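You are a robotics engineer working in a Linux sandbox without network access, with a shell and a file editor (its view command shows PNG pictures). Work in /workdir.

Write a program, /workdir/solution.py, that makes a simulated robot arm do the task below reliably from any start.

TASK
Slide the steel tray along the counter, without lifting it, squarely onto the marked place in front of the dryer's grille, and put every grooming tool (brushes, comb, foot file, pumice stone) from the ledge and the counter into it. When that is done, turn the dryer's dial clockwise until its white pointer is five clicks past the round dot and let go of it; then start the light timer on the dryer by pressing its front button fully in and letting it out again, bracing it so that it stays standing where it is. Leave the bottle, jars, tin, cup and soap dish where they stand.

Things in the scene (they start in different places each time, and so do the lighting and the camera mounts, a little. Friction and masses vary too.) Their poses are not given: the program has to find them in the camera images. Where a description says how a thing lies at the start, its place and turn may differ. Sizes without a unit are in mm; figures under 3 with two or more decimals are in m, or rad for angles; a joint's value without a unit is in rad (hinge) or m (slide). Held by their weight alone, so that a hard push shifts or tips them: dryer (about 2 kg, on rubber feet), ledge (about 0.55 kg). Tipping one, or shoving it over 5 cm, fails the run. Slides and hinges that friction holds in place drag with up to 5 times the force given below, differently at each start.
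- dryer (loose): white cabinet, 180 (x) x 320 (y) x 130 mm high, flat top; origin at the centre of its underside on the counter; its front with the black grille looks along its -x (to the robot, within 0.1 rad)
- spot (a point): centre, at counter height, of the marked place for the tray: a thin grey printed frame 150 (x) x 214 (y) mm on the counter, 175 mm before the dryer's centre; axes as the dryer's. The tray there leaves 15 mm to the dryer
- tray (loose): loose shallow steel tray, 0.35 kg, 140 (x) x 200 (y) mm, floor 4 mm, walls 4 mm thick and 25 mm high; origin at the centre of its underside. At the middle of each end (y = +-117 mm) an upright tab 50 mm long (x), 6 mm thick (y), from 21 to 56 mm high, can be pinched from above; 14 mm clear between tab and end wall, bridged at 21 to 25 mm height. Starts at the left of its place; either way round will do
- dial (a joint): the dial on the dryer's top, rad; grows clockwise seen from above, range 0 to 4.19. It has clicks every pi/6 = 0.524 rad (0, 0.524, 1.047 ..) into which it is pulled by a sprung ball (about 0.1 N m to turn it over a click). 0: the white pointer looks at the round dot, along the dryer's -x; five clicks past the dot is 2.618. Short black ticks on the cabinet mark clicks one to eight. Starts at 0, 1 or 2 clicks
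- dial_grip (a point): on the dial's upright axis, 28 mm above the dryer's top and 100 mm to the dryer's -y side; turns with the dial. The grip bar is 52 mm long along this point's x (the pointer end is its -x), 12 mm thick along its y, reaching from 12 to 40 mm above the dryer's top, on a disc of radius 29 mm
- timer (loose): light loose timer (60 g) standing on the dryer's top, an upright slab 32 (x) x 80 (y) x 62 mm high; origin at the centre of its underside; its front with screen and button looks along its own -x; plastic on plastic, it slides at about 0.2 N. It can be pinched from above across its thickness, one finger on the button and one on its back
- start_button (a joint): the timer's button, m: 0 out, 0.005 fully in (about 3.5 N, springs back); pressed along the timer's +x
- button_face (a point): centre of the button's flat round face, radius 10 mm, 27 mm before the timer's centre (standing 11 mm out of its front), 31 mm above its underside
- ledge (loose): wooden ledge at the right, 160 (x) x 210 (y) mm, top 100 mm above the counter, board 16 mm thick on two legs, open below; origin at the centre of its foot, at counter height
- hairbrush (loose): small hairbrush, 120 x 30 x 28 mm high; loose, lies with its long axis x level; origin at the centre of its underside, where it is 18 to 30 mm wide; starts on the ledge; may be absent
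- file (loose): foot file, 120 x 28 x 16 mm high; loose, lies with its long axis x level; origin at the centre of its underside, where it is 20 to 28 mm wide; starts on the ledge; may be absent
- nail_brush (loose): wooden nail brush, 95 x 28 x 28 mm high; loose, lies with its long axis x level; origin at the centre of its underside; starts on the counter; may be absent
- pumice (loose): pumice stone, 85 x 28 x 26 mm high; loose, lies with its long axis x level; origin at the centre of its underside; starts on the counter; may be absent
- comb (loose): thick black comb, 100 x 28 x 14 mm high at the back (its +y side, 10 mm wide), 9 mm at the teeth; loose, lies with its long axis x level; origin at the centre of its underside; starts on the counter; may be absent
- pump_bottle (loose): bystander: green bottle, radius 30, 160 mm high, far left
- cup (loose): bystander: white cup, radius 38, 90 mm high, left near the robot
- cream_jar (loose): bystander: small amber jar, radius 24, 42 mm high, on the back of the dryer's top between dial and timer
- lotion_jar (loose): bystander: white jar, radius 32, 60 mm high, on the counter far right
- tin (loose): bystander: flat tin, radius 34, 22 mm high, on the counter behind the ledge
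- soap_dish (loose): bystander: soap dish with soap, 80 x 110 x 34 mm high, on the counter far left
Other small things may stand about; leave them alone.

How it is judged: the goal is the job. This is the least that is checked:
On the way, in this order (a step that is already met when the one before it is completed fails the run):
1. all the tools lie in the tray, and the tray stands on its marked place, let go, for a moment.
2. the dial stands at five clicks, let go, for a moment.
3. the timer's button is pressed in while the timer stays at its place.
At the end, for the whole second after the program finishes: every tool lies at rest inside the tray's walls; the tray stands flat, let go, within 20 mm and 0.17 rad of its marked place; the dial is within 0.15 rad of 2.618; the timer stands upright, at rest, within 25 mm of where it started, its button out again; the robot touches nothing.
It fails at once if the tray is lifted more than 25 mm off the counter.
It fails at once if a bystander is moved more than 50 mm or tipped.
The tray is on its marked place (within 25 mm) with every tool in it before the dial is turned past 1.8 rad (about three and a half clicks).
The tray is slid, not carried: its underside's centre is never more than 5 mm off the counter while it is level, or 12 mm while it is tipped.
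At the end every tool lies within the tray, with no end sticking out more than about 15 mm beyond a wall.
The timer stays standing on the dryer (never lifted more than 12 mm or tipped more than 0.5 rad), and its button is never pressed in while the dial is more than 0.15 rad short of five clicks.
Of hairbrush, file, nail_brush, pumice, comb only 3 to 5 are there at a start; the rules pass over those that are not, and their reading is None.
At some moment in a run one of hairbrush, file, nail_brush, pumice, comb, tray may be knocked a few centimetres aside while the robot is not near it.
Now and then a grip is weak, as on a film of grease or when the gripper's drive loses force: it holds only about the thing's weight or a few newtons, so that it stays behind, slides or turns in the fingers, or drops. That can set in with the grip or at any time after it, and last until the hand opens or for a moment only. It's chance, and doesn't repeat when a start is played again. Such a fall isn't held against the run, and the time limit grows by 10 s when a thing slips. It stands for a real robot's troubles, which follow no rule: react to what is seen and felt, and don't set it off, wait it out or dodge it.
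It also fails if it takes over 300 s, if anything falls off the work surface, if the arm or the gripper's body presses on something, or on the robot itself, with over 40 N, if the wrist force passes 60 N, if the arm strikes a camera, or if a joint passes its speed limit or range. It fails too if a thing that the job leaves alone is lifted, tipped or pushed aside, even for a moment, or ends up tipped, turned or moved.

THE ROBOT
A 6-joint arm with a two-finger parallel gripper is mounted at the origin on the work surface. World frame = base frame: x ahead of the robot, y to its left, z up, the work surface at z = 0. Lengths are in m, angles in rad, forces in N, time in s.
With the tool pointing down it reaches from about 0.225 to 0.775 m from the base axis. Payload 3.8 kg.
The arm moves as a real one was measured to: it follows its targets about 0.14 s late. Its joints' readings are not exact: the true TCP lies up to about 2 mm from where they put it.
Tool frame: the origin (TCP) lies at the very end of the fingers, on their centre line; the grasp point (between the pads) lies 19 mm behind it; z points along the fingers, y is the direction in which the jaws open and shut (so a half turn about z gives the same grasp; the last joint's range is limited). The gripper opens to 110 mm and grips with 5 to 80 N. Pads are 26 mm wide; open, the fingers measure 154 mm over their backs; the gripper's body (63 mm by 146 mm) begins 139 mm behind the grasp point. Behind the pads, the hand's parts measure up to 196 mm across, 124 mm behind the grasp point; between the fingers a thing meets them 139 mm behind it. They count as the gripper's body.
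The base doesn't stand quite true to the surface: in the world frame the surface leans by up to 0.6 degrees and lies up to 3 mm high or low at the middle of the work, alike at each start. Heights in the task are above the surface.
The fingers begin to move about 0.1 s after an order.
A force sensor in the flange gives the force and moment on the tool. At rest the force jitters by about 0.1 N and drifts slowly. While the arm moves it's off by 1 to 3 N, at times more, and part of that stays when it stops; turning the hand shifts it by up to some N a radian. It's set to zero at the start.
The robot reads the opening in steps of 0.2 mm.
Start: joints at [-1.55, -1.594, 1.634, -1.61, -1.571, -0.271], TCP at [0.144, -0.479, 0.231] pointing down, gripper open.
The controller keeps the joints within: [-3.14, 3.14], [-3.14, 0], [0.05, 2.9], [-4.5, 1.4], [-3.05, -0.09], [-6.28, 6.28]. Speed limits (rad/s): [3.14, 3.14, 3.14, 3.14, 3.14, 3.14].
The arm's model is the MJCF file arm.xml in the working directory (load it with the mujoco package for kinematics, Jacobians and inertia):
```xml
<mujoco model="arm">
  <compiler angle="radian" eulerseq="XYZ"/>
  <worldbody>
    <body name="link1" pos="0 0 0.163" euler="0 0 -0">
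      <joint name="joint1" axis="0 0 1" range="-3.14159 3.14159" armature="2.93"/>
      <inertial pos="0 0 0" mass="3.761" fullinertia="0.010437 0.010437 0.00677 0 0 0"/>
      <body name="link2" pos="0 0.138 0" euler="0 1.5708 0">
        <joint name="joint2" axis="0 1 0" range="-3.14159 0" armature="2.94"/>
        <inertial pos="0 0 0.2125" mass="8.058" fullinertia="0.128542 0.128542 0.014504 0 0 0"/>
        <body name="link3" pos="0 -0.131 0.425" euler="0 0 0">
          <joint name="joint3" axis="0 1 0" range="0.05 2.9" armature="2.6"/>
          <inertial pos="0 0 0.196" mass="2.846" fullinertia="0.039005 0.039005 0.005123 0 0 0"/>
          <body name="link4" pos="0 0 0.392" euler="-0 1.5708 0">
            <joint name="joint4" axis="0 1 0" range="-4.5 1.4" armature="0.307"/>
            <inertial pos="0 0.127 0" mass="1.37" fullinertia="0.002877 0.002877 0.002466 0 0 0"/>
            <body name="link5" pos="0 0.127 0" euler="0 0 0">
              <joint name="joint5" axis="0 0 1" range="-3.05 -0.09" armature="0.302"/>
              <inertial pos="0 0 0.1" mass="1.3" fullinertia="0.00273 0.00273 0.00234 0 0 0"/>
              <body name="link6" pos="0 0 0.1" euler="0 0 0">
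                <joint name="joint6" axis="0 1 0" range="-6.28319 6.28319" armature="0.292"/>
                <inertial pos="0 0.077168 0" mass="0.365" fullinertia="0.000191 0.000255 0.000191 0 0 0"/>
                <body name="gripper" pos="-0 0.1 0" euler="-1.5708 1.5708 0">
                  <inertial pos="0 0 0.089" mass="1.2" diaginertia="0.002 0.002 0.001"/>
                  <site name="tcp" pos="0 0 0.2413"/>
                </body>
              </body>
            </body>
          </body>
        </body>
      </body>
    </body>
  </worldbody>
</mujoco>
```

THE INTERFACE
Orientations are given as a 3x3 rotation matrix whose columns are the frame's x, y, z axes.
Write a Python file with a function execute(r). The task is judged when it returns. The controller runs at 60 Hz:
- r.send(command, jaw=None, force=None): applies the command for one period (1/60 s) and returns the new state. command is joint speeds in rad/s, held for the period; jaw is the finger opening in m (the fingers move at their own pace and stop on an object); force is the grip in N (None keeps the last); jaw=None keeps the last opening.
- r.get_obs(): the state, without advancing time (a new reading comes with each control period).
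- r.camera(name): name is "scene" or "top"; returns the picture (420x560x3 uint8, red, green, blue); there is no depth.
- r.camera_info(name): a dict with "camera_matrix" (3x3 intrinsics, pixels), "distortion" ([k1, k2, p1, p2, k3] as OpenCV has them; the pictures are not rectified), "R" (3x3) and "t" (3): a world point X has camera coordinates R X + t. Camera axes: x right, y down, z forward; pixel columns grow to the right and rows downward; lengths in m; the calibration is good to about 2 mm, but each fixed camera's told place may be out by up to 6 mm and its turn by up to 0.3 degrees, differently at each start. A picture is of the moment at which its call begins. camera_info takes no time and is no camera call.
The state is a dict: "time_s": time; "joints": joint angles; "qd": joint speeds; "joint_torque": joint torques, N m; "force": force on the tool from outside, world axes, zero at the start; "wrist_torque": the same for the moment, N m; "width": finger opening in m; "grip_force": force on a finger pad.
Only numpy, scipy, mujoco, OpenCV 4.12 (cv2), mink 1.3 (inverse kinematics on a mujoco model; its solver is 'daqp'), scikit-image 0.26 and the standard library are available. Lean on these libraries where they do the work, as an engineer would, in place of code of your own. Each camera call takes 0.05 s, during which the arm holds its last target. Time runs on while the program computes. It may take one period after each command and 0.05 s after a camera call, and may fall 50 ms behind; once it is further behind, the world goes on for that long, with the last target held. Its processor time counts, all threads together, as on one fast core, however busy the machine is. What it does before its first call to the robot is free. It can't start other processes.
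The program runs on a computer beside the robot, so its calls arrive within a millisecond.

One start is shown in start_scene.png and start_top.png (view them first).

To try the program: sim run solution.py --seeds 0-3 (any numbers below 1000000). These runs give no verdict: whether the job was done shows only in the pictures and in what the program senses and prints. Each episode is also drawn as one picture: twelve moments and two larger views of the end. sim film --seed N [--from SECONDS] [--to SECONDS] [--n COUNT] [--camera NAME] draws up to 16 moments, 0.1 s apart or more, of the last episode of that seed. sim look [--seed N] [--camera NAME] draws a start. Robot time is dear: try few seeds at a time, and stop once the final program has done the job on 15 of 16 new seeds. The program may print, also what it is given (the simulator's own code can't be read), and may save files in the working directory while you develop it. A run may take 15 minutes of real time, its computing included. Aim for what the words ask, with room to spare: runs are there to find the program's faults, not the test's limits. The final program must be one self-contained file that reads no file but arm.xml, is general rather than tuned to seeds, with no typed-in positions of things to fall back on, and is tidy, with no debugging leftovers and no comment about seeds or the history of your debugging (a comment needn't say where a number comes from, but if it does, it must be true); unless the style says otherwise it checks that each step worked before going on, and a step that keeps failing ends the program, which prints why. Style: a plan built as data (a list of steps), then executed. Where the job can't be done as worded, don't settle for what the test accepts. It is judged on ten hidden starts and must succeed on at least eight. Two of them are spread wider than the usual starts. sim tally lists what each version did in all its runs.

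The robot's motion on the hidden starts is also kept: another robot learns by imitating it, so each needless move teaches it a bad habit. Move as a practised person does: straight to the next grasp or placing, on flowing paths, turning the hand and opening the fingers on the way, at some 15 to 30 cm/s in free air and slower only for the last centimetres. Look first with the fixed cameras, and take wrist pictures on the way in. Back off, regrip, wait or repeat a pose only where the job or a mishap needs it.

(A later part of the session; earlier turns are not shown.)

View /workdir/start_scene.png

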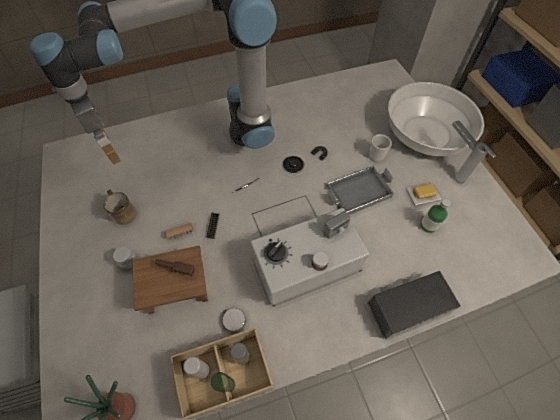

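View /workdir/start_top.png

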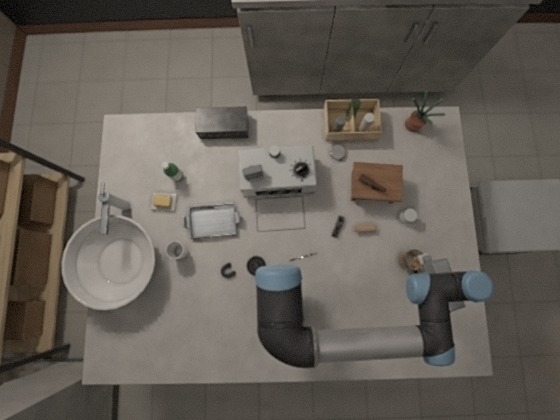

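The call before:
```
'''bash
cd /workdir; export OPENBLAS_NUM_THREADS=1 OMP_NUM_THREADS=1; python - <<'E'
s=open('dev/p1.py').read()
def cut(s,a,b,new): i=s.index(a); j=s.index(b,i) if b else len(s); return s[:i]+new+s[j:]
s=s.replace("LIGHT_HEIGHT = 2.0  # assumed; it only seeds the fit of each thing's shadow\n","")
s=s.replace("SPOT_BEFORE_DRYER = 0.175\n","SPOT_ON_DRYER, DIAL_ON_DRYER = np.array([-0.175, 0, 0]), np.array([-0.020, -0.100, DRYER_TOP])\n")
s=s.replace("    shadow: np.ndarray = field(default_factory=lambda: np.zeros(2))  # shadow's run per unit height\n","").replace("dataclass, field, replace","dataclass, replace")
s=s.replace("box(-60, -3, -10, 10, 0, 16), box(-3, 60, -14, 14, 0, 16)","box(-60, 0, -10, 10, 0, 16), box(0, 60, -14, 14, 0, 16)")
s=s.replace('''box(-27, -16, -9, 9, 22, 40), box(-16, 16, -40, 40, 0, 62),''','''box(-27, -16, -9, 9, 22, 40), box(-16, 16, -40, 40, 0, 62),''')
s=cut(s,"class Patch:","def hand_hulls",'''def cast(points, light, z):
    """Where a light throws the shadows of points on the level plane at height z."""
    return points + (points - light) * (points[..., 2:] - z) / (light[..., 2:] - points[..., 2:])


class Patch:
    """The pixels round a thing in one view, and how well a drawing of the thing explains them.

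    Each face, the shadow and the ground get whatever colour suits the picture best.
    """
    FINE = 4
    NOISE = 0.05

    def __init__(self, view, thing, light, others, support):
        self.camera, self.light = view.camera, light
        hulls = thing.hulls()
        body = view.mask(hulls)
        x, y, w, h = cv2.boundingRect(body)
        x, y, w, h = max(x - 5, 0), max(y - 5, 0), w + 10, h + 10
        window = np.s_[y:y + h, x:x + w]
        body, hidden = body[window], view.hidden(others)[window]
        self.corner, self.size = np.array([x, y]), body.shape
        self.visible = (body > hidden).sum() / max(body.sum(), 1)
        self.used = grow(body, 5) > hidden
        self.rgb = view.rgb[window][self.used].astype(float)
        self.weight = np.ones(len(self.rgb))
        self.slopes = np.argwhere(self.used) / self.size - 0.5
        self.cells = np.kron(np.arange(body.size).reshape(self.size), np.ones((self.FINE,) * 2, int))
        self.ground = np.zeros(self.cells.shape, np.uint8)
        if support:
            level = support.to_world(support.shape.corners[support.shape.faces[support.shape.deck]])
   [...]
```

View /tmp/timer.png

View /tmp/hairbrush.png

View /tmp/tray.png

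```text
== 0 2.6s light [-0.39  0.42  1.4 ] clicks 1 fingers True tools ['hairbrush', 'comb', 'nail_brush', 'pumice']
timer [([0.665, 0.012, 5.226], 3002, np.float64(0.67)), ([0.66, 0.011, 5.175], 2153, np.float64(0.69)), ([0.674, 0.017, 5.28], 1696, np.float64(1.07)), ([0.669, 0.004, 4.801], 1517, np.float64(1.01))]
lotion_jar [([0.425, -0.613, 0.0], 577, np.float64(0.4)), ([0.424, -0.604, 0.0], 550, np.float64(0.45)), ([0.435, -0.618, 0.0], 681, np.float64(0.41))]
    file 0.45 [ 0.492 -0.449  3.89 ] gain 950 loss 0.32 vis 1.00 [0.35 0.35] [0.17 0.16]
    file 0.39 [ 0.411 -0.445  8.047] gain 62 loss 0.49 vis 1.00 [0.71 0.77] [0.06 0.05]
    hairbrush 0.51 [ 0.495 -0.448  3.884] gain 979 loss 0.35 vis 1.00 [0.34 0.35] [0.18 0.16]
    hairbrush 0.4 [ 0.5   -0.446  3.91 ] gain 751 loss 0.38 vis 1.00 [0.34 0.35] [0.18 0.16]
    comb 1.42 [ 0.355 -0.235  3.047] gain 2495 loss 0.82 vis 1.00 [0.27] [0.02]
    comb 1.02 [ 0.352 -0.235 -0.099] gain 2580 loss 0.74 vis 1.00 [0.29] [0.02]
    nail_brush 0.94 [0.566 0.284 1.687] gain 1908 loss 0.70 vis 1.00 [1.05] [0.12]
    nail_brush 0.68 [0.566 0.285 1.669] gain 1600 loss 0.66 vis 1.00 [1.05] [0.12]
    pumice 1.25 [ 0.34  -0.354  2.025] gain 1728 loss 0.48 vis 1.00 [0.59] [0.01]
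    pumice 0.78 [ 0.341 -0.356  2.058] gain 1361 loss 0.55 vis 1.00 [0.59] [0.01]
== 1 2.6s light [-0.07  1.06  1.52] clicks 0 fingers True tools ['file', 'hairbrush', 'comb', 'pumice']
timer [([0.648, 0.061, 5.721], 3172, np.float64(0.61)), ([0.67, 0.043, 5.74], 1680, np.float64(1.06)), ([0.641, 0.043, 5.19], 1067, np.float64(1.45)), ([0.653, 0.057, 2.965], 2245, np.float64(0.94))]
lotion_jar [([0.411, -0.524, 0.0], 1185, np.float64(0.49)), ([0.412, -0.534, 0.0], 990, np.float64(0.59)), ([0.417, -0.525, 0.0], 1003, np.float64(0.59))]
    file 1.21 [ 0.575 -0.416  0.494] gain 2109 loss 0.61 vis 1.00 [1.22 0.76] [-0.01  0.02]
    file 0.89 [ 0.581 -0.413  0.515] gain 1901 loss 0.71 vis 1.00 [1.2  0.76] [-0.01  0.02]
    hairbrush 0.72 [ 0.551 -0.334  0.26 ] gain 1446 loss 0.58 vis 1.00 [0.39 0.41] [0.17 0.16]
    hairbrush 0.54 [ 0.555 -0.344  6.35 ] gain 1005 loss 0.74 vis 1.00 [0.37 0.44] [0.19 0.2 ]
    comb 1.26 [ 0.414 -0.326  0.101] gain 2387 loss 0.51 vis 1.00 [0.38] [0.02]
    comb 0.89 [ 0.412 -0.326  0.104] gain 2251 loss 0.50 vis 1.00 [0.39] [0.02]
    nail_brush 0.7 [0.605 0.286 0.204] gain 1684 loss 0.69 vis 1.00 [1.08] [0.09]
    nail_brush 0.49 [0.614 0.288 0.228] gain 1527 loss 0.70 vis 1.00 [1.08] [0.09]
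    pumice 0.96 [0.622 0.263 0.2  ] gain 1654 loss 0.80 vis 1.00 [0.7] [0.05]
    pumice 0.91 [ 0.389 -0.186 -0.097] gain 1040 loss 0.79 vis 1.00 [0.68] [0.01]
== 2 2.8s light [-0.63 -0.16  1.49] clicks 1 fingers True tools ['hairbrush', 'pumice']
timer [([0.659, 0.122, 5.937], 2327, np.float64(0.68)), ([0.658, 0.122, 2.829], 2092, np.float64(0.65)), ([0.662, 0.128, 5.927], 1598, np.float64(0.76)), ([0.679, 0.12, -0.065], 1077, np.float64(1.02))]
lotion_jar [([0.516, -0.492, 0.0], 507, np.float64(0.5)), ([0.327, -0.291, 0.0], 1033, np.float64(1.06)), ([0.523, -0.498, 0.0], 398, np.float64(0.44))]
    file 0.5 [ 0.604 -0.246  0.681] gain 919 loss 0.65 vis 1.00 [0.57 0.56] [0.15 0.12]
    file 0.37 [ 0.602 -0.248  0.701] gain 945 loss 0.63 vis 1.00 [0.57 0.56] [0.15 0.12]
    hairbrush 0.57 [ 0.606 -0.246  0.699] gain 1373 loss 0.53 vis 1.00 [0.56 0.56] [0.15 0.13]
    hairbrush 0.48 [ 0.629 -0.24   0.777] gain 750 loss 0.92 vis 1.00 [0.49 0.53] [0.17 0.15]
    comb 0.51 [ 0.442 -0.46   0.839] gain 1574 loss 0.62 vis 1.00 [0.66] [0.01]
    comb 0.49 [ 0.785 -0.257  1.546] gain 1269 loss 1.09 vis 1.00 [0.55] [0.14]
    nail_brush 0.59 [ 0.786 -0.255  1.516] gain 1023 loss 1.25 vis 1.00 [0.63] [0.14]
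    nail_brush 0.48 [ 0.788 -0.271  1.599] gain 1018 loss 1.16 vis 1.00 [0.65] [0.14]
    pumice 1.0 [ 0.442 -0.462  0.853] gain 1618 loss 0.49 vis 1.00 [0.65] [0.01]
    pumice 0.7 [ 0.68  -0.327  1.327] gain -59 loss 0.25 vis 0.99 [0.59] [0.03]
== 3 2.6s light [0.7  1.35 1.68] clicks 1 fingers True tools ['file', 'hairbrush', 'nail_brush', 'pumice']
timer [([0.617, 0.142, 3.883], 3121, np.float64(0.65)), ([0.618, 0.141, 0.739], 2675, np.float64(0.68)), ([0.617, 0.143, 0.74], 2650, np.float64(0.74)), ([0.643, 0.114, 3.932], 345, np.float64(1.56))]
lotion_jar [([0.436, -0.544, 0.0], 1050, np.float64(0.51)), ([0.438, -0.472, 0.0], 1331, np.float64(1.55)), ([0.33, -0.352, 0.0], 1052, np.float64(0.93))]
    file 1.23 [ 0.51  -0.247  0.255] gain 1932 loss 0.57 vis 1.00 [1.17 0.74] [0.   0.03]
    file 1.0 [ 0.516 -0.245  0.262] gain 1781 loss 0.65 vis 1.00 [1.16 0.73] [0.   0.03]
    hairbrush 0.58 [ 0.575 -0.322  6.167] gain 1024 loss 0.43 vis 1.00 [0.37 0.4 ] [0.22 0.19]
    hairbrush 0.56 [ 0.566 -0.339  2.832] gain 800 loss 0.67 vis 1.00 [0.37 0.38] [0.27 0.26]
    comb 0.52 [0.363 0.628 0.65 ] gain 970 loss 1.41 vis 1.00 [0.8] [0.]
    comb 0.49 [ 0.412 -0.468  0.732] gain 568 loss 0.38 vis 0.58 [0.22] [0.05]
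    nail_brush 0.86 [0.533 0.4   1.147] gain 1173 loss 1.31 vis 1.00 [1.01] [0.13]
    nail_brush 0.73 [0.529 0.388 1.12 ] gain 1177 loss 1.12 vis 1.00 [0.99] [0.13]
    pumice 0.87 [ 0.326 -0.359  0.374] gain 1591 loss 0.45 vis 1.00 [0.66] [0.01]
    pumice 0.74 [ 0.331 -0.374  0.464] gain 968 loss 0.94 vis 1.00 [0.6] [0.01]
== 4 3.6s light [1.03 0.53 1.06] clicks 1 fingers True tools ['file', 'hairbrush', 'comb', 'nail_brush', 'pumice']
timer [([0.696, 0.07, 5.661], 3899, np.float64(0.75)), ([0.693, 0.064, 5.706], 3303, np.float64(0.84)), ([0.701, 0.08, 5.742], 2571, np.float64(1.18)), ([0.714, 0.064, 6.048], 1203, np.float64(1.48))]
lotion_jar [([0.422, -0.56, 0.0], 1398, np.float64(0.75)), ([0.422, -0.552, 0.0], 1320, np.float64(0.73)), ([0.381, -0.405, 0.0], 1496, np.float64(1.39))]
    file 1.21 [ 0.528 -0.352 -0.072] gain 2245 loss 0.47 vis 1.00 [1.2  0.78] [-0.    0.01]
    file 0.97 [ 0.531 -0.352  6.207] gain 2169 loss 0.51 vis 1.00 [1.19 0.78] [-0.    0.01]
    hairbrush 0.53 [ 0.542 -0.458  9.151] gain 992 loss 0.48 vis 1.00 [0.39 0.4 ] [0.21 0.2 ]
    hairbrush 0.45 [ 0.537 -0.458  2.865] gain 848 loss 0.46 vis 1.00 [0.39 0.4 ] [0.21 0.2 ]
    comb 0.94 [ 0.347 -0.431  1.933] gain 1567 loss 0.42 vis 0.87 [0.28] [0.03]
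    comb 0.7 [ 0.347 -0.431  1.935] gain 1545 loss 0.50 vis 0.79 [0.3] [0.02]
    nail_brush 1.01 [ 0.348 -0.288 -0.011] gain 1382 loss 0.42 vis 1.00 [0.86] [0.15]
    nail_brush 0.77 [ 0.345 -0.288 -0.027] gain 1290 loss 0.42 vis 1.00 [0.86] [0.15]
    pumice 1.04 [0.526 0.355 2.763] gain 1184 loss 0.94 vis 1.00 [0.6] [0.01]
    pumice 0.89 [0.537 0.351 2.793] gain 1029 loss 0.94 vis 1.00 [0.6] [0.01]
== 5 2.6s light [0.22 0.88 1.39] clicks 1 fingers True tools ['file', 'hairbrush', 'comb', 'pumice']
timer [([0.627, 0.107, 5.512], 3307, np.float64(0.73)), ([0.622, 0.101, 5.576], 1942, np.float64(1.1)), ([0.629, 0.108, 5.479], 2413, np.float64(0.74)), ([0.64, 0.096, 5.913], 2096, np.float64(1.63))]
lotion_jar [([0.433, -0.497, 0.0], 1074, np.float64(0.48)), ([0.44, -0.495, 0.0], 881, np.float64(0.66)), ([0.433, -0.512, 0.0], 1013, np.float64(0.62))]
    file 1.22 [ 0.506 -0.295  0.229] gain 1892 loss 0.56 vis 1.00 [1.16 0.69] [-0.01  0.03]
    file 0.99 [ 0.512 -0.294  0.245] gain 1721 loss 0.64 vis 1.00 [1.13 0.69] [-0.01  0.03]
    hairbrush 0.61 [ 0.542 -0.383  9.077] gain 1336 loss 0.60 vis 1.00 [0.32 0.35] [0.22 0.19]
    hairbrush 0.58 [ 0.554 -0.392  9.192] gain 1349 loss 0.68 vis 1.00 [0.33 0.35] [0.21 0.21]
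    comb 1.38 [ 0.429 -0.171  2.943] gain 3156 loss 0.58 vis 1.00 [0.33] [0.02]
    comb 0.95 [ 0.425 -0.17   2.945] gain 2820 loss 0.60 vis 1.00 [0.35] [0.02]
    nail_brush 0.5 [0.509 0.393 0.101] gain 2329 loss 0.78 vis 0.95 [0.73] [0.02]
    nail_brush 0.39 [0.508 0.393 0.105] gain 2133 loss 0.85 vis 0.80 [0.74] [0.01]
    pumice 1.04 [0.514 0.397 0.116] gain 2150 loss 0.81 vis 0.97 [0.75] [0.01]
    pumice 0.82 [0.522 0.383 0.128] gain 985 loss 1.28 vis 1.00 [0.62] [0.02]
== 6 3.5s light [-0.51 -0.02  1.31] clicks 0 fingers True tools ['file', 'hairbrush', 'comb', 'nail_brush', 'pumice']
timer [([0.68, 0.117, 2.879], 2941, np.float64(0.75)), ([0.685, 0.124, 6.045], 1756, np.float64(1.02)), ([0.679, 0.116, 6.019], 2049, np.float64(0.79)), ([0.674, 0.121, 2.621], 1940, np.float64(0.83))]
lotion_jar [([0.409, -0.528, 0.0], 802, np.float64(0.59)), ([0.412, -0.539, 0.0], 407, np.float64(0.7)), ([0.419, -0.531, 0.0], 757, np.float64(0.53))]
    file 1.21 [ 0.537 -0.426  5.707] gain 1890 loss 0.56 vis 1.00 [1.12 0.77] [0.01 0.04]
    file 0.96 [ 0.547 -0.432  5.7  ] gain 1647 loss 0.72 vis 1.00 [1.08 0.77] [0.01 0.04]
    hairbrush 0.58 [ 0.574 -0.339  3.522] gain 858 loss 0.62 vis 1.00 [0.5 0.5] [0.15 0.14]
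    hairbrush 0.47 [ 0.589 -0.34   3.463] gain 871 loss 0.71 vis 1.00 [0.52 0.49] [0.19 0.14]
    comb 1.11 [ 0.41  -0.262  2.653] gain 3075 loss 0.58 vis 1.00 [0.44] [0.02]
    comb 0.75 [ 0.414 -0.264  2.65 ] gain 2655 loss 0.68 vis 1.00 [0.45] [0.02]
    nail_brush 1.05 [ 0.388 -0.348  2.485] gain 2037 loss 0.52 vis 1.00 [0.87] [0.14]
    nail_brush 0.74 [ 0.391 -0.35   2.463] gain 1809 loss 0.57 vis 1.00 [0.88] [0.13]
    pumice 0.77 [0.64  0.307 1.295] gain 1016 loss 0.92 vis 1.00 [0.76] [0.02]
    pumice 0.62 [ 0.512 -0.341  1.359] gain 15 loss 0.13 vis 0.92 [0.69] [0.02]
== 7 2.9s light [1.6  0.26 1.53] clicks 1 fingers True tools ['file', 'hairbrush', 'nail_brush', 'pumice']
timer [([0.672, 0.121, 1.613], 3476, np.float64(0.74)), ([0.669, 0.12, 1.612], 3539, np.float64(0.78)), ([0.681, 0.121, 1.613], 2083, np.float64(1.01)), ([0.59, -0.026, 3.094], 459, np.float64(1.08))]
lotion_jar [([0.456, -0.509, 0.0], 943, np.float64(0.93)), ([0.456, -0.5, 0.0], 1237, np.float64(0.82)), ([0.467, -0.5, 0.0], 868, np.float64(0.94))]
    file 1.37 [ 0.537 -0.365  6.144] gain 2369 loss 0.38 vis 1.00 [1.14 0.74] [-0.    0.02]
    file 1.0 [ 0.531 -0.365  6.141] gain 2138 loss 0.52 vis 1.00 [1.12 0.73] [0.   0.02]
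    hairbrush 0.62 [ 0.534 -0.29   0.407] gain 1273 loss 0.42 vis 1.00 [0.37 0.41] [0.21 0.19]
    hairbrush 0.55 [ 0.525 -0.294  0.386] gain 1150 loss 0.52 vis 1.00 [0.37 0.41] [0.21 0.19]
    comb 0.44 [ 0.395 -0.293  1.334] gain 735 loss 0.77 vis 1.00 [0.7] [0.14]
    comb 0.42 [ 0.784 -0.268  2.115] gain 517 loss 1.78 vis 1.00 [0.52] [0.12]
    nail_brush 1.08 [ 0.403 -0.292  1.307] gain 856 loss 0.69 vis 1.00 [0.75] [0.15]
    nail_brush 0.78 [ 0.404 -0.289  1.289] gain 817 loss 0.72 vis 1.00 [0.75] [0.15]
    pumice 0.9 [ 0.407 -0.171  2.646] gain 1610 loss 0.51 vis 1.00 [0.74] [0.01]
    pumice 0.76 [ 0.641 -0.114  0.019] gain 170 loss 0.42 vis 0.91 [0.68] [0.01]
== 8 3.0s light [0.11 0.68 1.27] clicks 1 fingers True tools ['file', 'comb']
timer [([0.672, 0.031, 2.691], 2859, np.float64(0.69)), ([0.669, 0.022, 5.903], 1297, np.float64(1.17)), ([0.673, 0.035, 2.642], 2151, np.float64(0.66)), ([0.668, 0.035, 2.505], 1866, np.float64(0.74))]
lotion_jar [([0.489, -0.511, 0.0], 1276, np.float64(0.84)), ([0.499, -0.511, 0.0], 1269, np.float64(0.87)), ([0.493, -0.524, 0.0], 1003, np.float64(0.98))]
    file 1.39 [ 0.532 -0.313  3.691] gain 2069 loss 0.52 vis 1.00 [1.16 0.73] [-0.01  0.01]
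    file 1.05 [ 0.537 -0.31   3.699] gain 1770 loss 0.65 vis 1.00 [1.1  0.73] [0.01 0.01]
    hairbrush 0.4 [ 0.546 -0.322  3.664] gain 506 loss 0.30 vis 0.53 [0.48 0.48] [0.2  0.19]
    hairbrush 0.35 [ 0.555 -0.318  0.672] gain 517 loss 0.35 vis 0.70 [0.48 0.53] [0.19 0.2 ]
    comb 1.27 [ 0.323 -0.288  1.557] gain 2835 loss 0.70 vis 1.00 [0.34] [0.02]
    comb 0.86 [ 0.323 -0.292  1.57 ] gain 2405 loss 0.83 vis 1.00 [0.37] [0.02]
    nail_brush 0.71 [ 0.442 -0.34   0.364] gain 397 loss 0.34 vis 0.79 [0.77] [0.14]
    nail_brush 0.62 [ 0.443 -0.341  0.344] gain 541 loss 0.28 vis 0.91 [0.77] [0.14]
    pumice 0.59 [0.677 0.405 2.524] gain 933 loss 0.72 vis 0.97 [0.74] [0.]
    pumice 0.59 [ 0.624 -0.307  1.354] gain -25 loss 0.53 vis 0.94 [0.51] [0.02]
== 9 2.8s light [-0.41 -0.91  1.57] clicks 2 fingers True tools ['file', 'comb', 'nail_brush', 'pumice']
timer [([0.593, 0.042, 2.947], 2706, np.float64(0.63)), ([0.623, 0.038, 2.962], 1364, np.float64(1.21)), ([0.595, 0.044, 2.955], 2185, np.float64(0.66)), ([0.634, 0.031, 2.601], 996, np.float64(1.11))]
lotion_jar [([0.426, -0.524, 0.0], 2658, np.float64(0.68)), ([0.478, -0.492, 0.0], 1748, np.float64(1.13)), ([0.426, -0.518, 0.0], 2371, np.float64(0.86))]
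    file 0.85 [ 0.548 -0.354  0.02 ] gain 1589 loss 0.61 vis 1.00 [1.34 0.85] [-0.01  0.02]
    file 0.72 [ 0.553 -0.353  0.025] gain 1466 loss 0.76 vis 1.00 [1.32 0.85] [-0.    0.02]
    hairbrush 0.31 [ 0.528 -0.438  4.994] gain 976 loss 0.77 vis 1.00 [1.08 0.81] [0.06 0.1 ]
    hairbrush 0.3 [ 0.662 -0.394  4.796] gain 1103 loss 0.71 vis 1.00 [0.8 0.8] [0.11 0.14]
    comb 1.12 [ 0.315 -0.372  0.279] gain 2397 loss 1.08 vis 1.00 [0.44] [0.01]
    comb 0.77 [ 0.312 -0.373  0.27 ] gain 1910 loss 1.22 vis 1.00 [0.48] [0.01]
    nail_brush 0.77 [ 0.328 -0.305  0.303] gain 1170 loss 0.69 vis 1.00 [0.85] [0.11]
    nail_brush 0.57 [ 0.333 -0.304  0.303] gain 968 loss 0.78 vis 1.00 [0.84] [0.11]
    pumice 0.85 [0.606 0.276 0.031] gain 1228 loss 0.95 vis 1.00 [0.76] [0.01]
    pumice 0.57 [ 0.601 -0.264  0.262] gain 234 loss 0.61 vis 0.95 [0.77] [0.01]
== 10 2.5s light [-0.57 -0.46  1.49] clicks 2 fingers True tools ['file', 'hairbrush', 'comb', 'nail_brush']
timer [([0.641, 0.091, 3.211], 3384, np.float64(0.66)), ([0.641, 0.087, 3.167], 2523, np.float64(0.73)), ([0.641, 0.092, 3.223], 2662, np.float64(0.71)), ([0.649, 0.098, 0.449], 2040, np.float64(1.22))]
lotion_jar [([0.418, -0.495, 0.0], 938, np.float64(0.56)), ([0.475, -0.474, 0.0], 1057, np.float64(0.79)), ([0.354, -0.322, 0.0], 1447, np.float64(1.76))]
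    file 1.25 [ 0.609 -0.249  6.082] gain 1687 loss 0.59 vis 1.00 [1.11 0.66] [0.   0.02]
    file 1.02 [ 0.612 -0.249  6.064] gain 1670 loss 0.67 vis 1.00 [1.08 0.66] [0.   0.02]
    hairbrush 0.52 [ 0.587 -0.329  6.169] gain 873 loss 0.56 vis 1.00 [0.33 0.43] [0.16 0.14]
    hairbrush 0.46 [ 0.588 -0.322  6.347] gain 619 loss 0.70 vis 1.00 [0.34 0.41] [0.16 0.17]
    comb 1.38 [0.597 0.288 1.204] gain 2206 loss 0.62 vis 1.00 [0.29] [0.03]
    comb 0.94 [0.593 0.28  1.198] gain 1886 loss 0.78 vis 1.00 [0.28] [0.03]
    nail_brush 0.95 [ 0.33  -0.397  2.967] gain 1573 loss 0.82 vis 1.00 [1.12] [0.11]
    nail_brush 0.74 [ 0.326 -0.397  2.976] gain 1352 loss 0.77 vis 1.00 [1.14] [0.11]
    pumice 0.62 [ 0.454 -0.481  2.477] gain 876 loss 0.93 vis 1.00 [0.71] [0.01]
    pumice 0.59 [ 0.301 -0.522  1.445] gain 1041 loss 1.43 vis 1.00 [0.75] [0.01]
== 11 2.5s light [-0.6   0.94  1.86] clicks 0 fingers True tools ['file', 'hairbrush', 'comb', 'nail_brush', 'pumice']
timer [([0.617, 0.073, 6.099], 3109, np.float64(0.83)), ([0.641, 0.06, 2.972], 2122, np.float64(1.29)), ([0.64, 0.05, 6.099], 1815, np.float64(1.33)), ([0.635, 0.07, 0.329], 1360, np.float64(1.39))]
lotion_jar [([0.474, -0.5, 0.0], 851, np.float64(0.51)), ([0.477, -0.489, 0.0], 876, np.float64(0.59)), ([0.484, -0.499, 0.0], 830, np.float64(0.58))]
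    file 1.0 [ 0.505 -0.274  0.385] gain 1461 loss 0.52 vis 1.00 [1.06 0.72] [-0.01  0.02]
    file 0.77 [ 0.513 -0.27   0.4  ] gain 1203 loss 0.65 vis 1.00 [1.05 0.72] [-0.01  0.03]
    hairbrush 0.79 [ 0.568 -0.371  2.876] gain 1309 loss 0.39 vis 1.00 [0.4  0.41] [0.17 0.15]
    hairbrush 0.66 [ 0.577 -0.373  2.896] gain 1096 loss 0.56 vis 1.00 [0.41 0.41] [0.17 0.15]
    comb 1.22 [ 0.388 -0.437  1.56 ] gain 2450 loss 0.45 vis 1.00 [0.37] [0.02]
    comb 0.81 [ 0.387 -0.436  1.554] gain 2206 loss 0.47 vis 1.00 [0.39] [0.02]
    nail_brush 1.0 [0.545 0.398 2.315] gain 1880 loss 0.47 vis 1.00 [0.98] [0.13]
    nail_brush 0.77 [0.544 0.399 2.316] gain 1548 loss 0.46 vis 1.00 [0.98] [0.13]
    pumice 0.98 [ 0.393 -0.272  1.913] gain 1050 loss 0.33 vis 1.00 [0.57] [0.01]
    pumice 0.69 [ 0.39  -0.268  1.905] gain 943 loss 0.31 vis 1.00 [0.59] [0.01]
== 12 2.8s light [0.56 1.02 1.66] clicks 0 fingers True tools ['hairbrush', 'comb', 'nail_brush', 'pumice']
timer [([0.643, 0.0, 3.47], 3498, np.float64(0.62)), ([0.642, 0.003, 3.472], 2718, np.float64(0.66)), ([0.644, -0.003, 3.484], 2947, np.float64(0.77)), ([0.635, -0.003, 3.194], 1754, np.float64(1.0))]
lotion_jar [([0.49, -0.521, 0.0], 933, np.float64(0.54)), ([0.491, -0.528, 0.0], 843, np.float64(0.65)), ([0.498, -0.521, 0.0], 802, np.float64(0.69))]
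    file 0.33 [ 0.573 -0.481  3.324] gain 35 loss 0.30 vis 0.98 [0.6  0.65] [0.14 0.02]
    hairbrush 0.6 [ 0.584 -0.345  6.367] gain 962 loss 0.78 vis 1.00 [0.41 0.42] [0.18 0.19]
    hairbrush 0.48 [ 0.585 -0.325  0.095] gain 833 loss 0.59 vis 1.00 [0.43 0.43] [0.15 0.17]
    comb 1.37 [ 0.449 -0.38   1.037] gain 2903 loss 0.55 vis 1.00 [0.31] [0.03]
    comb 0.9 [ 0.445 -0.387  1.032] gain 2258 loss 0.74 vis 1.00 [0.33] [0.02]
    nail_brush 0.96 [ 0.401 -0.307  0.361] gain 1474 loss 0.34 vis 1.00 [0.81] [0.14]
    nail_brush 0.71 [ 0.402 -0.306  0.368] gain 1165 loss 0.35 vis 1.00 [0.81] [0.14]
    pumice 0.74 [ 0.625 -0.263 -0.002] gain 585 loss 0.35 vis 0.87 [0.43] [0.04]
    pumice 0.68 [ 0.622 -0.257  0.045] gain 660 loss 0.35 vis 0.83 [0.44] [0.03]
== 13 2.5s light [ 0.72 -1.17  1.45] clicks 2 fingers True tools ['file', 'hairbrush', 'comb', 'nail_brush', 'pumice']
timer [([0.646, 0.097, 4.942], 2296, np.float64(0.71)), ([0.627, 0.095, 4.941], 1504, np.float64(1.07)), ([0.648, 0.097, 4.974], 2397, np.float64(0.65)), ([0.668, 0.103, 4.843], 1032, np.float64(1.22))]
lotion_jar [([0.469, -0.507, 0.0], 1965, np.float64(0.74)), ([0.462, -0.506, 0.0], 1804, np.float64(0.86)), ([0.461, -0.494, 0.0], 1281, np.float64(1.26))]
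    file 1.3 [ 0.572 -0.403  0.022] gain 2546 loss 0.81 vis 1.00 [1.4  0.94] [0.   0.03]
    file 1.01 [ 0.577 -0.403  0.02 ] gain 2382 loss 0.84 vis 1.00 [1.37 0.93] [0.   0.03]
    hairbrush 0.9 [ 0.583 -0.302  3.459] gain 1634 loss 0.88 vis 1.00 [0.3  0.37] [0.27 0.2 ]
    hairbrush 0.74 [ 0.589 -0.3    3.446] gain 1577 loss 0.85 vis 1.00 [0.3  0.35] [0.27 0.22]
    comb 1.43 [0.516 0.336 2.766] gain 2564 loss 0.66 vis 1.00 [0.3] [0.02]
    comb 0.96 [0.51  0.339 2.771] gain 2289 loss 0.79 vis 1.00 [0.31] [0.02]
    nail_brush 0.88 [ 0.35  -0.332  2.147] gain 1958 loss 0.60 vis 1.00 [0.95] [0.12]
    nail_brush 0.64 [ 0.346 -0.326  2.125] gain 1630 loss 0.67 vis 1.00 [0.92] [0.13]
    pumice 0.81 [ 0.664 -0.368  1.426] gain 127 loss 0.86 vis 0.95 [0.49] [0.02]
    pumice 0.72 [ 0.657 -0.308  1.665] gain -8 loss 0.83 vis 0.99 [0.48] [0.02]
== 14 2.7s light [ 0.24 -0.98  1.54] clicks 2 fingers True tools ['file', 'hairbrush', 'comb', 'nail_brush', 'pumice']
timer [([0.65, 0.148, 0.924], 2459, np.float64(0.61)), ([0.649, 0.148, 0.919], 2260, np.float64(0.58)), ([0.671, 0.132, 4.065], 1220, np.float64(1.23)), ([0.643, 0.142, 0.989], 1306, np.float64(0.82))]
lotion_jar [([0.406, -0.514, 0.0], 2225, np.float64(0.68)), ([0.402, -0.513, 0.0], 2028, np.float64(0.76)), ([0.401, -0.291, 0.0], 1048, np.float64(1.79))]
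    file 1.22 [ 0.509 -0.332  0.147] gain 2051 loss 0.69 vis 1.00 [1.3  0.91] [-0.    0.03]
    file 1.0 [ 0.512 -0.331  0.151] gain 1854 loss 0.79 vis 1.00 [1.26 0.9 ] [-0.    0.03]
    hairbrush 0.73 [ 0.534 -0.234  2.677] gain 1787 loss 0.74 vis 1.00 [0.44 0.48] [0.21 0.19]
    hairbrush 0.65 [ 0.538 -0.221  5.716] gain 1263 loss 1.16 vis 1.00 [0.37 0.4 ] [0.24 0.23]
    comb 1.12 [ 0.393 -0.295  2.893] gain 1975 loss 0.57 vis 1.00 [0.42] [0.01]
    comb 0.77 [ 0.391 -0.294  2.9  ] gain 2016 loss 0.51 vis 1.00 [0.42] [0.01]
    nail_brush 0.89 [0.639 0.31  0.25 ] gain 897 loss 0.70 vis 1.00 [0.64] [0.14]
    nail_brush 0.65 [0.631 0.306 0.255] gain 863 loss 0.82 vis 1.00 [0.63] [0.13]
    pumice 0.75 [0.737 0.016 1.429] gain -113 loss 0.62 vis 0.98 [0.68] [0.]
    pumice 0.74 [0.744 0.061 1.443] gain -169 loss 0.49 vis 1.00 [0.7] [0.]
== 15 2.4s light [ 1.02 -0.75  1.63] clicks 0 fingers True tools ['file', 'comb', 'nail_brush', 'pumice']
timer [([0.644, 0.061, 4.181], 2339, np.float64(0.54)), ([0.655, 0.054, 1.049], 1977, np.float64(0.77)), ([0.644, 0.06, 1.046], 1843, np.float64(0.67)), ([0.668, 0.045, 4.219], 1659, np.float64(0.97))]
lotion_jar [([0.495, -0.511, 0.0], 1663, np.float64(0.51)), ([0.49, -0.51, 0.0], 1494, np.float64(0.56)), ([0.492, -0.499, 0.0], 1167, np.float64(0.89))]
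    file 0.93 [ 0.562 -0.295  0.293] gain 1668 loss 0.50 vis 1.00 [1.19 0.78] [0.01 0.02]
    file 0.7 [ 0.569 -0.292  0.294] gain 1382 loss 0.68 vis 1.00 [1.14 0.77] [0.01 0.03]
    hairbrush 0.32 [ 0.567 -0.374  8.079] gain 309 loss 0.43 vis 1.00 [0.78 0.76] [0.16 0.17]
    comb 1.23 [0.609 0.333 0.211] gain 2766 loss 0.49 vis 1.00 [0.34] [0.02]
    comb 0.93 [0.607 0.332 0.212] gain 2517 loss 0.58 vis 0.87 [0.34] [0.02]
    nail_brush 0.95 [ 0.335 -0.297  1.409] gain 1905 loss 0.52 vis 1.00 [0.79] [0.12]
    nail_brush 0.65 [ 0.335 -0.302  1.417] gain 1531 loss 0.52 vis 1.00 [0.79] [0.12]
    pumice 1.03 [ 0.426 -0.422  1.614] gain 2080 loss 0.48 vis 1.00 [0.73] [0.01]
    pumice 0.93 [ 0.523 -0.375  1.778] gain 163 loss 0.68 vis 0.82 [0.59] [0.02]
== 16 2.4s light [0.15 0.8  1.38] clicks 1 fingers True tools ['hairbrush', 'comb', 'pumice']
timer [([0.668, 0.03, 5.705], 2840, np.float64(0.64)), ([0.667, 0.027, 5.75], 2169, np.float64(0.69)), ([0.671, 0.031, 5.681], 2086, np.float64(0.68)), ([0.68, 0.021, 6.045], 1531, np.float64(1.24))]
lotion_jar [([0.494, -0.548, 0.0], 760, np.float64(0.6)), ([0.455, -0.408, 0.0], 343, np.float64(0.4)), ([0.498, -0.56, 0.0], 638, np.float64(0.63))]
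    file 0.44 [ 0.498 -0.334  7.893] gain 628 loss 0.55 vis 1.00 [0.8  0.83] [0.06 0.05]
    file 0.43 [ 0.493 -0.351  7.783] gain 528 loss 0.67 vis 1.00 [0.88 0.83] [0.02 0.05]
    hairbrush 0.54 [ 0.554 -0.423  3.259] gain 674 loss 0.69 vis 1.00 [0.41 0.43] [0.19 0.17]
    hairbrush 0.49 [ 0.557 -0.441  3.053] gain 356 loss 0.97 vis 1.00 [0.59 0.5 ] [0.16 0.16]
    comb 1.13 [0.614 0.233 0.866] gain 3232 loss 0.71 vis 1.00 [0.43] [0.01]
    comb 0.73 [0.607 0.227 0.873] gain 2467 loss 0.99 vis 1.00 [0.48] [0.01]
    nail_brush 0.71 [ 0.458 -0.432  1.143] gain 560 loss 0.28 vis 1.00 [0.77] [0.11]
    nail_brush 0.55 [ 0.781 -0.247  1.515] gain 447 loss 1.18 vis 1.00 [0.45] [0.15]
    pumice 0.9 [ 0.455 -0.244  0.853] gain 1620 loss 0.52 vis 1.00 [0.72] [0.02]
    pumice 0.72 [0.772 0.041 2.106] gain 433 loss 0.44 vis 0.87 [0.61] [0.]
== 17 2.4s light [ 1.46 -0.62  1.76] clicks 1 fingers True tools ['file', 'hairbrush', 'comb', 'nail_brush', 'pumice']
timer [([0.63, 0.008, 3.33], 2568, np.float64(0.58)), ([0.63, 0.007, 0.176], 2199, np.float64(0.6)), ([0.63, 0.008, 0.159], 2063, np.float64(0.6)), ([0.619, 0.009, 2.857], 2301, np.float64(0.96))]
lotion_jar [([0.528, -0.642, 0.0], 1300, np.float64(0.47)), ([0.529, -0.639, 0.0], 1593, np.float64(0.51)), ([0.52, -0.614, 0.0], 671, np.float64(1.11))]
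    file 1.09 [ 0.565 -0.444  6.1  ] gain 1999 loss 0.54 vis 1.00 [1.16 0.83] [0.   0.03]
    file 0.84 [ 0.571 -0.445  6.089] gain 1730 loss 0.61 vis 1.00 [1.12 0.83] [0.01 0.03]
    hairbrush 0.82 [ 0.579 -0.365  6.464] gain 1027 loss 0.73 vis 1.00 [0.34 0.5 ] [0.16 0.1 ]
    hairbrush 0.68 [ 0.568 -0.367  6.583] gain 817 loss 0.85 vis 1.00 [0.4  0.42] [0.15 0.13]
    comb 1.25 [0.62  0.304 0.392] gain 3037 loss 0.46 vis 1.00 [0.36] [0.02]
    comb 0.83 [0.616 0.302 0.393] gain 2427 loss 0.60 vis 1.00 [0.4] [0.02]
    nail_brush 0.82 [ 0.428 -0.241 -0.062] gain 1473 loss 0.43 vis 1.00 [0.83] [0.11]
    nail_brush 0.63 [ 0.423 -0.24   3.082] gain 1272 loss 0.40 vis 1.00 [0.83] [0.11]
    pumice 0.95 [ 0.571 -0.291  0.067] gain 499 loss 0.59 vis 0.94 [0.6] [0.02]
    pumice 0.85 [ 0.415 -0.473  0.61 ] gain 1116 loss 0.89 vis 1.00 [0.7] [0.02]
== 18 2.4s light [ 0.4  -0.87  1.44] clicks 1 fingers True tools ['file', 'hairbrush', 'comb', 'nail_brush', 'pumice']
timer [([0.657, 0.031, 5.644], 3538, np.float64(0.69)), ([0.65, 0.024, 5.516], 2279, np.float64(0.97)), ([0.657, 0.032, 5.581], 3142, np.float64(0.77)), ([0.651, 0.036, 5.87], 2590, np.float64(1.08))]
lotion_jar [([0.497, -0.499, 0.0], 1400, np.float64(0.54)), ([0.503, -0.493, 0.0], 1127, np.float64(0.78)), ([0.494, -0.487, 0.0], 1037, np.float64(0.88))]
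    file 1.14 [ 0.555 -0.396 -0.008] gain 1963 loss 0.65 vis 1.00 [1.29 0.75] [-0.01  0.02]
    file 0.87 [ 0.556 -0.396 -0.012] gain 1795 loss 0.76 vis 1.00 [1.26 0.75] [-0.01  0.02]
    hairbrush 0.84 [ 0.575 -0.294  2.953] gain 1416 loss 1.09 vis 1.00 [0.34 0.39] [0.23 0.2 ]
    hairbrush 0.72 [ 0.57  -0.309  5.916] gain 1978 loss 0.65 vis 1.00 [0.44 0.51] [0.17 0.15]
    comb 1.33 [ 0.325 -0.301  2.479] gain 3142 loss 0.58 vis 1.00 [0.37] [0.01]
    comb 0.87 [ 0.321 -0.297  2.475] gain 2546 loss 0.73 vis 1.00 [0.39] [0.01]
    nail_brush 0.91 [0.637 0.292 0.204] gain 1591 loss 0.40 vis 1.00 [0.77] [0.14]
    nail_brush 0.67 [0.637 0.292 0.207] gain 1458 loss 0.40 vis 1.00 [0.77] [0.14]
    pumice 0.81 [ 0.662 -0.352  1.22 ] gain 282 loss 0.50 vis 0.83 [0.51] [0.03]
    pumice 0.77 [ 0.647 -0.397  1.233] gain 321 loss 0.50 vis 0.73 [0.51] [0.03]
== 19 2.4s light [-0.67 -0.01  1.33] clicks 1 fingers True tools ['file', 'hairbrush', 'comb', 'nail_brush', 'pumice']
timer [([0.697, 0.168, 4.928], 3103, np.float64(0.79)), ([0.693, 0.166, 4.942], 2774, np.float64(0.65)), ([0.703, 0.151, 4.555], 985, np.float64(1.37)), ([0.68, 0.164, 4.92], 1748, np.float64(0.89))]
lotion_jar [([0.384, -0.518, 0.0], 976, np.float64(0.88)), ([0.395, -0.52, 0.0], 804, np.float64(0.9)), ([0.411, -0.57, 0.0], 488, np.float64(0.54))]
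    file 1.08 [ 0.561 -0.384  6.05 ] gain 1829 loss 0.68 vis 1.00 [1.17 0.79] [-0.02  0.  ]
    file 0.92 [ 0.57  -0.386  6.053] gain 1504 loss 0.70 vis 1.00 [1.14 0.79] [-0.02  0.  ]
    hairbrush 0.81 [ 0.601 -0.265  6.02 ] gain 1336 loss 0.60 vis 1.00 [0.47 0.51] [0.15 0.14]
    hairbrush 0.69 [ 0.594 -0.263  5.995] gain 1255 loss 0.56 vis 1.00 [0.46 0.51] [0.15 0.13]
    comb 1.27 [ 0.427 -0.371  0.885] gain 2830 loss 0.59 vis 1.00 [0.4] [0.03]
    comb 0.88 [ 0.431 -0.367  0.892] gain 2321 loss 0.84 vis 1.00 [0.43] [0.02]
    nail_brush 1.0 [ 0.423 -0.188  0.729] gain 2033 loss 0.61 vis 1.00 [0.78] [0.12]
    nail_brush 0.7 [ 0.419 -0.191  0.731] gain 1751 loss 0.62 vis 1.00 [0.79] [0.12]
    pumice 0.78 [0.567 0.362 1.797] gain 1593 loss 0.76 vis 1.00 [0.82] [-0.01]
    pumice 0.62 [ 0.658 -0.379  1.415] gain -13 loss 0.29 vis 0.96 [0.64] [0.04]
[[-0.0256 -0.024  -0.0248 -0.0219 -0.0227 -0.0234 -0.0244 -0.0209 -0.0236
  -0.0266 -0.0308 -0.025  -0.0216 -0.0217 -0.0209 -0.0212 -0.0223 -0.0229
  -0.0253 -0.0227]
 [-0.0987 -0.1    -0.0981 -0.0982 -0.1034 -0.0973 -0.101  -0.0988 -0.0989
  -0.1049 -0.1055 -0.101  -0.0947 -0.0998 -0.1038 -0.1027 -0.0984 -0.1007
  -0.1017 -0.0952]]
[[ 0.055  0.053  0.054  0.049  0.05   0.053  0.049  0.05   0.049  0.055
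   0.047  0.048  0.052  0.055  0.055  0.052  0.051  0.051  0.049  0.049]
 [ 0.002  0.009 -0.003 -0.011 -0.012  0.003  0.001 -0.006  0.005  0.002
  -0.012 -0.02  -0.011 -0.008 -0.012 -0.017  0.    -0.01   0.004 -0.011]]
[[ 0.7 -0.5]
 [ 0.  -0.5]
 [ 1.8 -0.6]
 [ 2.6 -1.3]] [[6.7 4.5]
 [6.8 4.6]
 [4.5 2.5]
 [6.4 4.7]] [[0.  0. ]
 [0.7 0. ]
 [3.4 2.7]
 [3.1 1.6]]
```

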